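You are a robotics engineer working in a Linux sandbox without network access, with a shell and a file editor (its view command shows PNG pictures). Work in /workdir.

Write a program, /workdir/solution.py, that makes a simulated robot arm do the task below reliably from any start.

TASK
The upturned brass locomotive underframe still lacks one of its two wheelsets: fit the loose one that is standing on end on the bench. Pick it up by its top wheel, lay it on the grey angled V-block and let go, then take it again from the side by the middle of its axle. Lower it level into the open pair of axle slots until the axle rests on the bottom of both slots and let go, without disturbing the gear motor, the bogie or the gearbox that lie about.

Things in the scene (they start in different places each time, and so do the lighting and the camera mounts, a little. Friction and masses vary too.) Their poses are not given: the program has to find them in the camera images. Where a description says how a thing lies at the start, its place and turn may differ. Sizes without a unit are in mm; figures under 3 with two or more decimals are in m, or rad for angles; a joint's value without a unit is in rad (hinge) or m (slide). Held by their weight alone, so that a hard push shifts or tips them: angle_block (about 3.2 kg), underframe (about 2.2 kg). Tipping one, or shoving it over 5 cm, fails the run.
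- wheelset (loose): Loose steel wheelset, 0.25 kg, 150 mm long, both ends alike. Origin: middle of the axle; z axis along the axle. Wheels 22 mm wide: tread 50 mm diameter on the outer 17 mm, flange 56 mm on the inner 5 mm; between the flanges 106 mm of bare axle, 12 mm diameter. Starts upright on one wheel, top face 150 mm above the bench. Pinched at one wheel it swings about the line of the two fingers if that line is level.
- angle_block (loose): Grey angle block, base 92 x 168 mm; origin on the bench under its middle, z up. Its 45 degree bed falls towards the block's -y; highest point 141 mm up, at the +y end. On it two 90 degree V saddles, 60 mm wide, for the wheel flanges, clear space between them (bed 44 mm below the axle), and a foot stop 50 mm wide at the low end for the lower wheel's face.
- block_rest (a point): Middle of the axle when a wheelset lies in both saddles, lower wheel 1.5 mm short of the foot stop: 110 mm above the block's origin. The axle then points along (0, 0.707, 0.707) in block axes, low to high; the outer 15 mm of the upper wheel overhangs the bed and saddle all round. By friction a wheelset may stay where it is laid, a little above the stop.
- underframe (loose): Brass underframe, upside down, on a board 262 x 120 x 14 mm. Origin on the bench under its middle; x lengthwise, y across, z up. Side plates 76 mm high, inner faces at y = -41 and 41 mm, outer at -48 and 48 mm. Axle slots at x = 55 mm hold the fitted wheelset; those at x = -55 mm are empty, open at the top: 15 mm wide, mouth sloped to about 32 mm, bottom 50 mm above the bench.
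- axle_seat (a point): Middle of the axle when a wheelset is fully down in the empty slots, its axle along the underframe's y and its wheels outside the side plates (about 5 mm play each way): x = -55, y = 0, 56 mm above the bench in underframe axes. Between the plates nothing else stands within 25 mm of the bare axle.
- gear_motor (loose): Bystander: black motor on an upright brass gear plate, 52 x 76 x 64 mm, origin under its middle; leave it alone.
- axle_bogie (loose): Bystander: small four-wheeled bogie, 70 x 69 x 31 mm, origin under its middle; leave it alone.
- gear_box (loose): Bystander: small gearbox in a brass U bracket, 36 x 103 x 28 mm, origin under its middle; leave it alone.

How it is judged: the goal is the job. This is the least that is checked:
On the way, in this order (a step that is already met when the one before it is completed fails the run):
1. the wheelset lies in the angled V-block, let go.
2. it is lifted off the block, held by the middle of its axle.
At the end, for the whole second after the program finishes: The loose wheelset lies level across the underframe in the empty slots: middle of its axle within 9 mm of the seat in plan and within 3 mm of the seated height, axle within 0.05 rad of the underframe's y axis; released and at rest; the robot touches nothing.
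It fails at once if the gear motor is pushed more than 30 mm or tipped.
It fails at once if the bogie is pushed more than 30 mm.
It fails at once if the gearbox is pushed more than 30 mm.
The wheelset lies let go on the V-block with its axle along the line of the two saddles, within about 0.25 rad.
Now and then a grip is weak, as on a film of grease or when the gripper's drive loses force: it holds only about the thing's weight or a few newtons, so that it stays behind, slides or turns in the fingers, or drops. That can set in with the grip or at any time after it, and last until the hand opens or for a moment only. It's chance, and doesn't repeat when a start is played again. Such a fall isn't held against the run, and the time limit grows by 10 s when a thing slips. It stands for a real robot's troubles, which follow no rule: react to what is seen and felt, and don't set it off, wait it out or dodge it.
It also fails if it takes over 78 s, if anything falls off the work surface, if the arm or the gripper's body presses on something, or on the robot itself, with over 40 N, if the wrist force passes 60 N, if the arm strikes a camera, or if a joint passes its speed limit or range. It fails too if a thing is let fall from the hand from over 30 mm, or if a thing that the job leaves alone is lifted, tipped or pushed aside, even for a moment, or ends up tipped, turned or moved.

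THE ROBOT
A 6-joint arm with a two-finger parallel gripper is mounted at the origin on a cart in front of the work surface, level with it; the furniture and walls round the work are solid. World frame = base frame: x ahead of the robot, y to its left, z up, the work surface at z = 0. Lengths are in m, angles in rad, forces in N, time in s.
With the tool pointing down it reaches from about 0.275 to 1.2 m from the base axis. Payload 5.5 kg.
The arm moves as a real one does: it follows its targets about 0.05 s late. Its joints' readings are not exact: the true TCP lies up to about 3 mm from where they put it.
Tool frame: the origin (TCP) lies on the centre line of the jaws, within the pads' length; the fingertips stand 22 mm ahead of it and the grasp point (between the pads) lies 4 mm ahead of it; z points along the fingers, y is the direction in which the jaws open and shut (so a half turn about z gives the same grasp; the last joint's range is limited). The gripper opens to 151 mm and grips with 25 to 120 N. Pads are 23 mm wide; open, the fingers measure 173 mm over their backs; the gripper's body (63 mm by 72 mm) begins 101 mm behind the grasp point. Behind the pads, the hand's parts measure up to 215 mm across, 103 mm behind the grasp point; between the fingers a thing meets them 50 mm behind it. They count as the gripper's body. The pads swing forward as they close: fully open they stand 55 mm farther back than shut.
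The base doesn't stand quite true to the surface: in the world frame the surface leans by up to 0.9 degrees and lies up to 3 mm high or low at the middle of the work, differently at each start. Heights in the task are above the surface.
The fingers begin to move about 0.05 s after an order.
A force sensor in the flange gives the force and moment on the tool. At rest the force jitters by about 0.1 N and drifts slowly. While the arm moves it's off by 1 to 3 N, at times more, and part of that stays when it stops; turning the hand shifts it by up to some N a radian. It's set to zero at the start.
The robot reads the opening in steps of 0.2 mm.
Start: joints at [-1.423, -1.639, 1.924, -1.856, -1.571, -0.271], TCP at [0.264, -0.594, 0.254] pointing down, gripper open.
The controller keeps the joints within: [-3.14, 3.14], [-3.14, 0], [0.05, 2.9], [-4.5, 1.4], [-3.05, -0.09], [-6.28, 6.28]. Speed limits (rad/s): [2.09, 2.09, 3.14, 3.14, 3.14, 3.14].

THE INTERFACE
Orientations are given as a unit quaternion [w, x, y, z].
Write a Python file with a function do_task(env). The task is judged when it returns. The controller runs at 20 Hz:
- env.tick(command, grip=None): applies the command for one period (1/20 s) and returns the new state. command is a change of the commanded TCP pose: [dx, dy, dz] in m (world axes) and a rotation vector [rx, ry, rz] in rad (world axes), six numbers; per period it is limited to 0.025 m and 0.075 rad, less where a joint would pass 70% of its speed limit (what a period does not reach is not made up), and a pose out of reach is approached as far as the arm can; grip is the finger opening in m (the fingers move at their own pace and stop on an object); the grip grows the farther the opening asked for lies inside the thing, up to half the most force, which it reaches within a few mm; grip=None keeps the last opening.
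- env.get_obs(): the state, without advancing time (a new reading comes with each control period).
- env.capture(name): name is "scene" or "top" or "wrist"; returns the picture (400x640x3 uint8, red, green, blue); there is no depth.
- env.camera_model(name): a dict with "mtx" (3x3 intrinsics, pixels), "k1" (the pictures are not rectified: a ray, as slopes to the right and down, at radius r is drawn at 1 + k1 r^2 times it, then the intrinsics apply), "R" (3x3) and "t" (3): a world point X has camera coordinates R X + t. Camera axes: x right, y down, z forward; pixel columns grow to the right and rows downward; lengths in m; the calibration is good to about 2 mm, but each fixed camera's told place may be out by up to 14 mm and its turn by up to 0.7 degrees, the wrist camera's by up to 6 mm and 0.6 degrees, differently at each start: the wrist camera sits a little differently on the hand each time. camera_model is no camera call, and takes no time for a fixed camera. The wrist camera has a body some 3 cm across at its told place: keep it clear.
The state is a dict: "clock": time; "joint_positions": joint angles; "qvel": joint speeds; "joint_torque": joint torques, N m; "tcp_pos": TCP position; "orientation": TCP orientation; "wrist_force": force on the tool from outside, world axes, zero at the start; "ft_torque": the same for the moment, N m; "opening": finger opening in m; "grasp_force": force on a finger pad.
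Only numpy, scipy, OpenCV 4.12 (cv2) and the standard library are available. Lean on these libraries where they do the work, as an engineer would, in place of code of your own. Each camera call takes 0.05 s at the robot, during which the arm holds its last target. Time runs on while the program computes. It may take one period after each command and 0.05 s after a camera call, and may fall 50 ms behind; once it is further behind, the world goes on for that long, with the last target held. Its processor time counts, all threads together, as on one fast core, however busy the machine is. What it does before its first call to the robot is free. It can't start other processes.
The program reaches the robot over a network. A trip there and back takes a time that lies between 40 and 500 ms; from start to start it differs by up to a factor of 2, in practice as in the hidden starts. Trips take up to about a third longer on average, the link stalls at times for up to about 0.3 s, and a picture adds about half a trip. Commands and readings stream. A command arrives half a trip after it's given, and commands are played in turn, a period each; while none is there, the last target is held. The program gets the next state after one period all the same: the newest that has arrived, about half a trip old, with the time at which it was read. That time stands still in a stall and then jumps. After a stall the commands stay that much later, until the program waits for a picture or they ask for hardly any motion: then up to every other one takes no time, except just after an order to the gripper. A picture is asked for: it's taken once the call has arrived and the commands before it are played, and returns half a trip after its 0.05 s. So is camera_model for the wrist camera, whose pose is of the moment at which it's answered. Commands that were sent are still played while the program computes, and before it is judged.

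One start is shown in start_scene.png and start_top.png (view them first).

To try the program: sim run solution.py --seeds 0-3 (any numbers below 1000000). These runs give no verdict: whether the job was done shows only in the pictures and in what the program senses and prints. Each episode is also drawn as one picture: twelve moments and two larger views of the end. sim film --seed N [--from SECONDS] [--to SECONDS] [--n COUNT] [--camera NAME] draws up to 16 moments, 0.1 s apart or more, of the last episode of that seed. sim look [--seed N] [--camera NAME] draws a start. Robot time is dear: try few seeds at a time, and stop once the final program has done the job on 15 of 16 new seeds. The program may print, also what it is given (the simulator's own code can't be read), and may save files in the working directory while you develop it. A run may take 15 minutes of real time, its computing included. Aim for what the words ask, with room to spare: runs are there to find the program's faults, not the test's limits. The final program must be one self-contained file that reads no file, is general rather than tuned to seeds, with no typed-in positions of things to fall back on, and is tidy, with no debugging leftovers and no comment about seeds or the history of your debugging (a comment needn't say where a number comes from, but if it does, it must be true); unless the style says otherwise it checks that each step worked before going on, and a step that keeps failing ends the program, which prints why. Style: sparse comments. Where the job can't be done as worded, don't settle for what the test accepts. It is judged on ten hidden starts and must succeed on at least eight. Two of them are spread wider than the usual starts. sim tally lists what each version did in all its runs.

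View /workdir/start_scene.png

View /workdir/start_top.png

```bash
cd /workdir; ls -la; sim --help; sim run --help; sim look --help; sim film --help; nproc; python3 -c "import scipy,cv2,numpy;print(scipy.__version__,numpy.__version__)"; pip list 2>/dev/null
```

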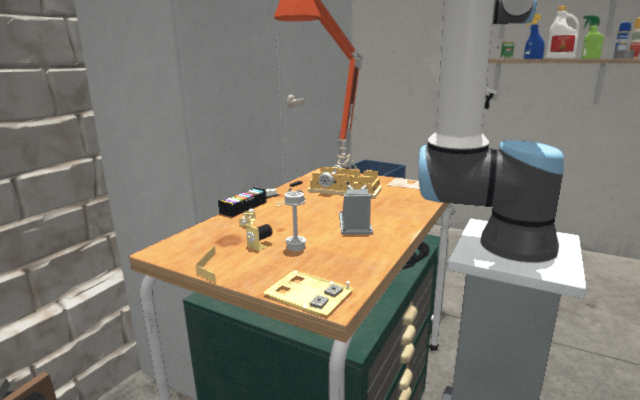

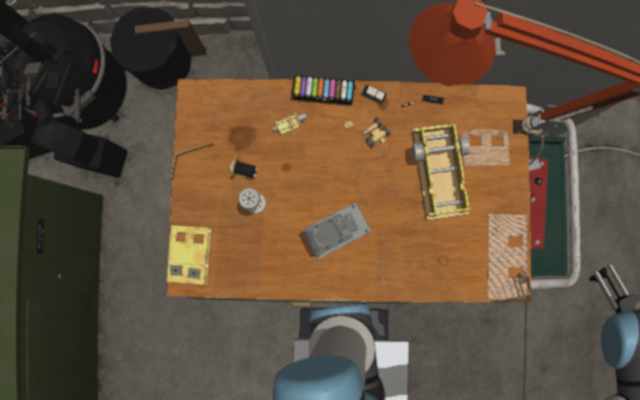

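```text
total 704
drwxr-xr-x  3 agent agent   4096 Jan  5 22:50 .
drwxr-xr-x 23 root  root    4096 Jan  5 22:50 ..
drwxr-xr-x  2 agent agent   4096 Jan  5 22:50 pics
-rw-r--r--  1 agent agent 385762 Jan  1  1970 start_scene.png
-rw-r--r--  1 agent agent 316703 Jan  1  1970 start_top.png
usage: sim [-h] {run,look,film,tally} ...

positional arguments:
  {run,look,film,tally}

options:
  -h, --help            show this help message and exit
usage: sim run [-h] [--seeds SEEDS] [--film] program

positional arguments:
  program

options:
  -h, --help     show this help message and exit
  --seeds SEEDS
  --film
usage: sim look [-h] [--seed SEED] [--camera CAMERA]

options:
  -h, --help       show this help message and exit
  --seed SEED
  --camera CAMERA
usage: sim film [-h] [--seed SEED] [--from START] [--to STOP] [--n N]
                [--camera CAMERA]

options:
  -h, --help       show this help message and exit
  --seed SEED
  --from START
  --to STOP
  --n N
  --camera CAMERA
4
1.16.1 2.3.5
```

```bash
cd /workdir; for s in 1 2 3 4 5 6; do sim look --seed $s --camera top; done; sim look --seed 1 --camera wrist; ls pics
cat > probe.py <<'E'
import numpy as np, pickle, time
def do_task(env):
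    np.set_printoptions(precision=4,suppress=True)
    print(env.get_obs())
    d={}
    for n in ['top','scene','wrist']:
        d[n]=(env.capture(n),env.camera_model(n)); print(n,d[n][1],env.get_obs()['clock'])
    for i in range(10):
        s=env.tick([0,0,0.002,0,0,0],0.1); print(s['clock'],s['tcp_pos'],s['opening'])
    for i in range(30):
        s=env.tick([0,0,0,0,0,0],0.0); print(s['clock'],s['tcp_pos'],s['opening'],s['grasp_force'])
    d['w2']=env.capture('wrist')
    pickle.dump(d,open('probe.pkl','wb'))
E
sim run probe.py --seeds 0
```

```text
picture: /workdir/pics/look_1.png
picture: /workdir/pics/look_2.png
picture: /workdir/pics/look_3.png
picture: /workdir/pics/look_4.png
picture: /workdir/pics/look_5.png
picture: /workdir/pics/look_6.png
picture: /workdir/pics/look_7.png
look_1.png
look_2.png
look_3.png
look_4.png
look_5.png
look_6.png
look_7.png
seed 0: ran (4.59 s)
  peaks (forces smoothed over 0.04 s; joint_speed as a share of its limit): {'wrist_N': 0.93, 'joint_speed': 0.02}
  printed:
    {'clock': 0.0, 'joint_positions': array([-1.423 , -1.6387,  1.9242, -1.8563, -1.5708, -0.271 ]), 'qvel': array([ 0.001 , -0.0006, -0.0017, -0.0005, -0.0013,  0.0001]), 'joint_torque': array([ -0.308 , -39.6748, -47.3205,  -4.5416,  -0.0003,   0.002 ]), 'tcp_pos': array([ 0.2643, -0.5938,  0.254 ]), 'orientation': array([-0.    ,  0.8386, -0.5447, -0.    ]), 'wrist_force': array([0., 0., 0.]), 'ft_torque': array([-0.0001, -0.0008,  0.0005]), 'grasp_force': 0.0, 'opening': 0.150842}
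    top {'mtx': array([[547.0738,   0.    , 327.92  ],
           [  0.    , 547.0738, 192.9917],
           [  0.    ,   0.    ,   1.    ]]), 'k1': -0.18314559518959142, 'R': array([[-0.003 , -1.    , -0.0072],
           [-0.9937,  0.0038, -0.1122],
           [ 0.1122,  0.0068, -0.9937]]), 't': array([0.0997, 0.5869, 1.4516])} 0.2083
    scene {'mtx': array([[407.1258,   0.    , 318.359 ],
           [  0.    , 407.1258, 195.5672],
           [  0.    ,   0.    ,   1.    ]]), 'k1': -0.03287765528179974, 'R': array([[-0.8919, -0.4513, -0.0266],
           [-0.1198,  0.2928, -0.9486],
           [ 0.436 , -0.843 , -0.3152]]), 't': array([0.5101, 0.1275, 1.0742])} 0.525
    wrist {'mtx': array([[309.2756,   0.    , 319.0962],
           [  0.    , 309.2756, 198.6994],
           [  0.    ,   0.    ,   1.    ]]), 'k1': 0.00022357457848645835, 'R': array([[-0.9136, -0.4067, -0.0004],
           [-0.3817,  0.8571,  0.346 ],
           [-0.1403,  0.3162, -0.9382]]), 't': array([0.0066, 0.5398, 0.6838])} 0.9417
    0.9833 [ 0.2643 -0.5938  0.254 ] 0.150842
    1.0333 [ 0.2643 -0.5938  0.254 ] 0.150842
    1.0833 [ 0.2643 -0.5938  0.254 ] 0.150842
    1.15 [ 0.2643 -0.5937  0.2547] 0.149449
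    1.2 [ 0.2643 -0.5938  0.2562] 0.144673
    1.2417 [ 0.2643 -0.5938  0.2577] 0.13969800000000002
    1.3 [ 0.2643 -0.5938  0.2601] 0.131937
    1.3417 [ 0.2643 -0.5938  0.2618] 0.12556900000000001
    1.4 [ 0.2643 -0.5938  0.2642] 0.115818
    1.45 [ 0.2643 -0.5938  0.2662] 0.106465
    1.5 [ 0.2643 -0.5938  0.2682] 0.10029600000000001 0.0
    1.5417 [ 0.2643 -0.5938  0.2699] 0.100097 0.0
    1.6 [ 0.2643 -0.5938  0.2722] 0.100097 0.0
    1.65 [ 0.2643 -0.5939  0.2739] 0.100097 0.0
    1.6917 [ 0.2644 -0.5941  0.2744] 0.09492300000000001 0.0
    1.75 [ 0.2643 -0.5939  0.2742] 0.08576900000000001 0.0
    1.8 [ 0.2643 -0.5939  0.2741] 0.07761 0.0
    1.85 [ 0.2643 -0.5938  0.274 ] 0.06965 0.0
    1.8833 [ 0.2643 -0.5938  0.274 ] 0.064277 0.0
    1.95 [ 0.2643 -0.5938  0.274 ] 0.05373 0.0
    2.0 [ 0.2643 -0.5938  0.274 ] 0.045770000000000005 0.0
    2.0417 [ 0.2643 -0.5938  0.274 ] 0.039004000000000004 0.0
    2.0833 [ 0.2643 -0.5938  0.274 ] 0.032437 0.0
    2.15 [ 0.2643 -0.5938  0.274 ] 0.021691000000000002 0.0
    2.2 [ 0.2643 -0.5938  0.274 ] 0.013731 0.0
    2.25 [ 0.2643 -0.5938  0.274 ] 0.005771 0.0
    2.3 [ 0.2643 -0.5938  0.274 ] 0.000199 0.0
    2.3417 [ 0.2643 -0.5938  0.274 ] 0.0 0.0
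    2.4 [ 0.2643 -0.5938  0.274 ] 0.0 0.0
    2.4417 [ 0.2643 -0.5938  0.274 ] 0.0 0.0
    2.5 [ 0.2643 -0.5938  0.274 ] 0.0 0.0
    2.5417 [ 0.2643 -0.5938  0.274 ] -0.0 0.0
    2.6 [ 0.2643 -0.5938  0.274 ] 0.0 0.0
    2.65 [ 0.2643 -0.5938  0.274 ] 0.0 0.0
    2.6917 [ 0.2643 -0.5938  0.274 ] -0.0 0.0
    2.75 [ 0.2643 -0.5938  0.274 ] 0.0 0.0
    2.8 [ 0.2643 -0.5938  0.274 ] 0.0 0.0
    2.85 [ 0.2643 -0.5938  0.274 ] 0.0 0.0
    2.9 [ 0.2643 -0.5938  0.274 ] -0.0 0.0
    2.95 [ 0.2643 -0.5938  0.274 ] 0.0 0.0
seed 0 drawn, picture: /workdir/pics/film_1_0.png
1 run
```

```bash
cd /workdir; ls . pics; python3 -c "
import cv2,numpy as np
a=[cv2.imread(f'pics/look_{i}.png') for i in range(1,7)]
print(a[0].shape)
cv2.imwrite('m.png',np.vstack([np.hstack(a[i:i+2]) for i in (0,2,4)]))"
```

View /workdir/m.png

View /workdir/pics/look_7.png

View /workdir/pics/film_1_0.png

```text
.:
pics
probe.pkl
probe.py
start_scene.png
start_top.png

pics:
film_1_0.png
look_1.png
look_2.png
look_3.png
look_4.png
look_5.png
look_6.png
look_7.png
(400, 640, 3)
```

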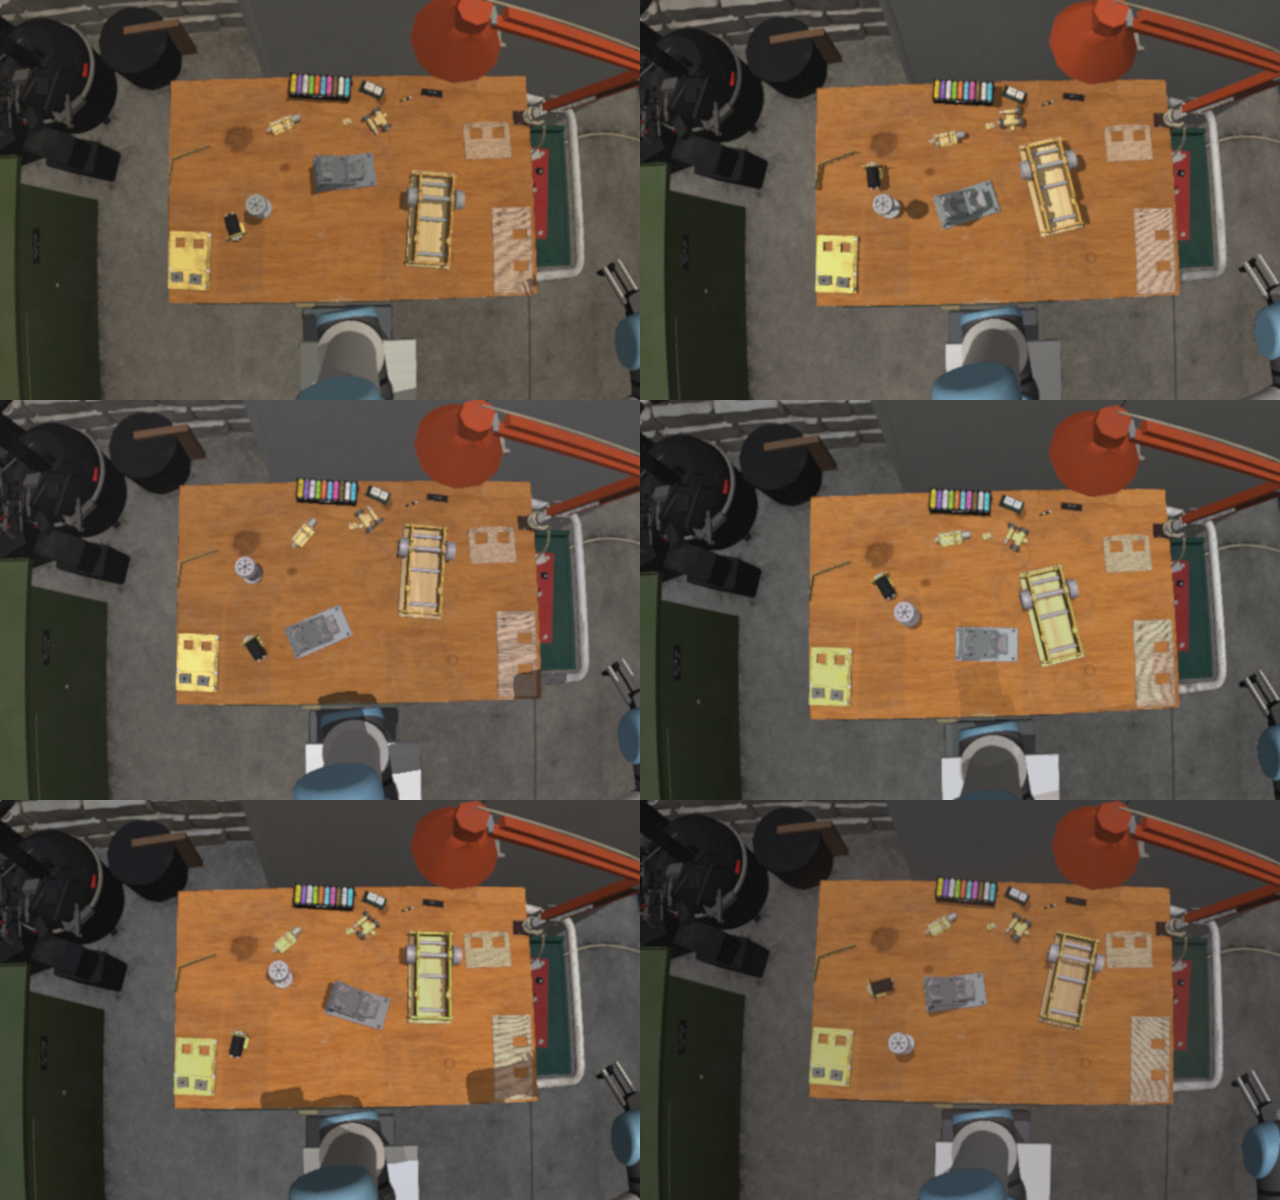

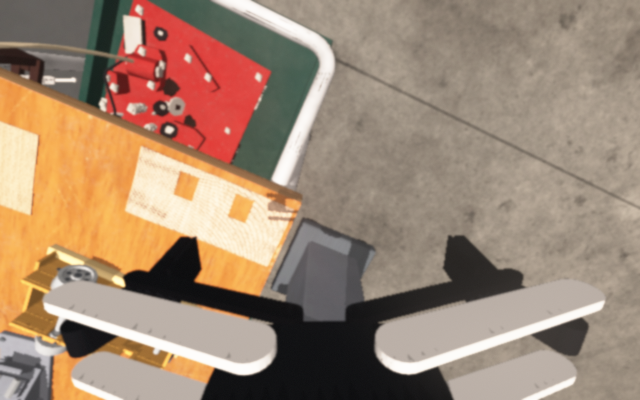

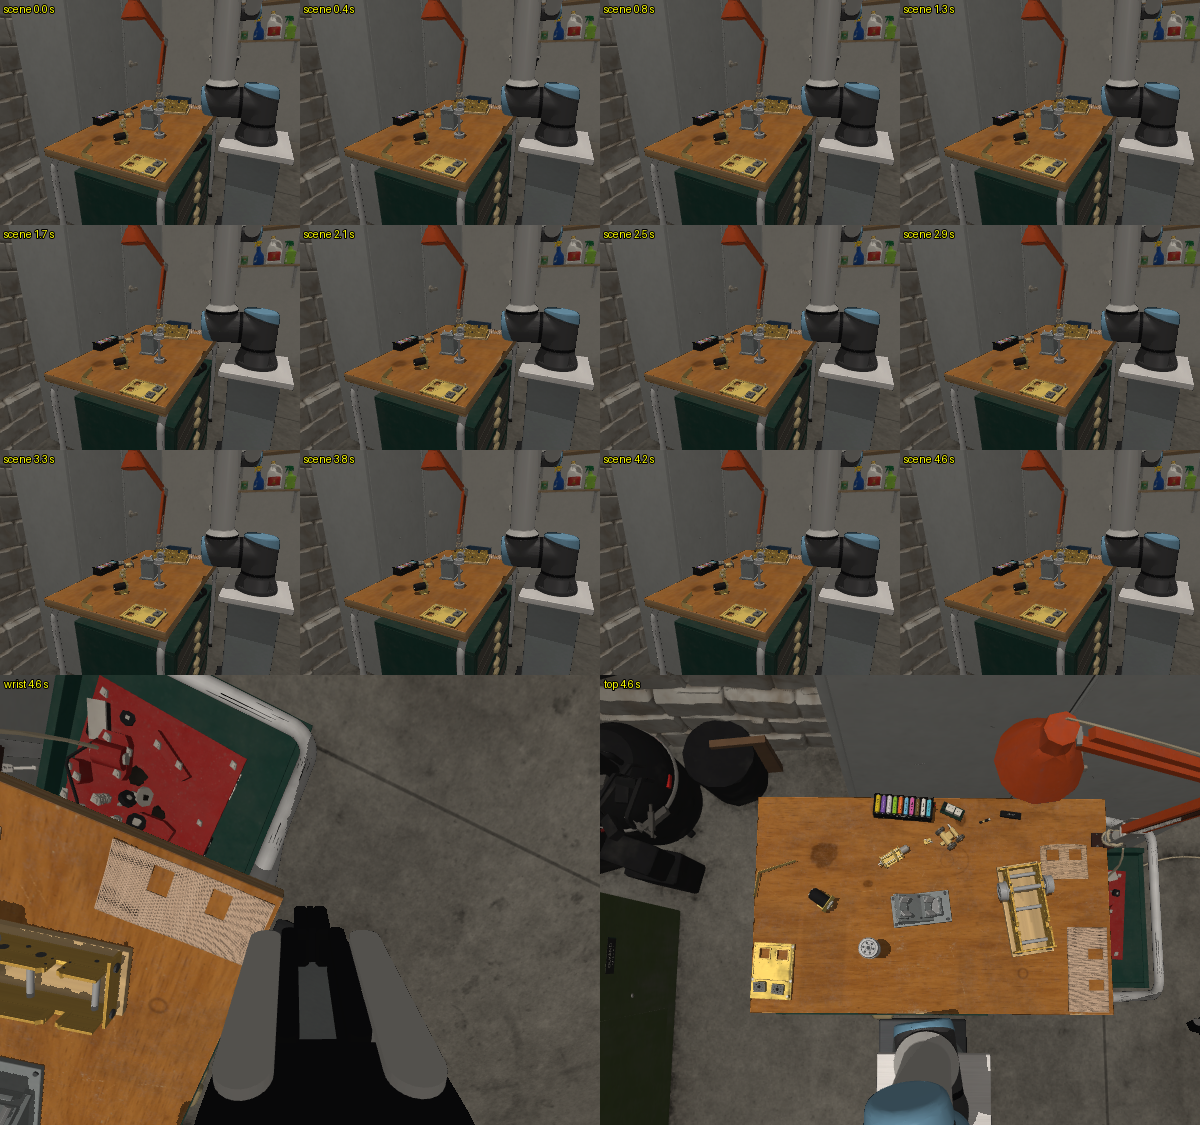

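```bash
cd /workdir; cat > k.py <<'E'
import numpy as np,pickle,cv2
from scipy.spatial.transform import Rotation as Ro
np.set_printoptions(precision=4,suppress=True)
d=pickle.load(open('probe.pkl','rb'))
R=Ro.from_quat([0,0.8386,-0.5447,0],scalar_first=True).as_matrix();p=np.array([ 0.2643, -0.5938,  0.254 ])
m=d['wrist'][1];c=-m['R'].T@m['t'];print(R,R.T@(c-p),R.T@m['R'].T)
for n in['top','scene']:m=d[n][1];print(-m['R'].T@m['t'])
q=[-1.423 , -1.6387,  1.9242, -1.8563, -1.5708, -0.271 ]
T=np.eye(4)
for t,dd,a,al in zip(q,[.1807,0,0,.17415,.11985,.11655],[0,-.6127,-.57155,0,0,0],[np.pi/2,0,0,np.pi/2,-np.pi/2,0]):
    c,s,ca,sa=np.cos(t),np.sin(t),np.cos(al),np.sin(al)
    T=T@np.array([[c,-s*ca,s*sa,a*c],[s,c*ca,-c*sa,a*s],[0,sa,ca,dd],[0,0,0,1]])
print(T)
cv2.imwrite('m.png',cv2.resize(d['top'][0][60:320,150:560,::-1],None,fx=3,fy=3,interpolation=cv2.INTER_CUBIC))
E
python3 k.py
```

View /workdir/m.png

```text
[[ 0.4066 -0.9136  0.    ]
 [-0.9136 -0.4066 -0.    ]
 [ 0.      0.     -1.    ]] [ 0.0931 -0.0065 -0.2008] [[ 0.0001 -0.9382 -0.346 ]
 [ 1.      0.0003 -0.0003]
 [ 0.0004 -0.346   0.9382]]
[0.4207 0.0876 1.509 ]
[0.002  1.0984 0.4732]
[[ 0.9136  0.4067  0.     -0.2645]
 [ 0.4067 -0.9136  0.      0.5942]
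 [ 0.     -0.     -1.      0.5145]
 [ 0.      0.      0.      1.    ]]
```

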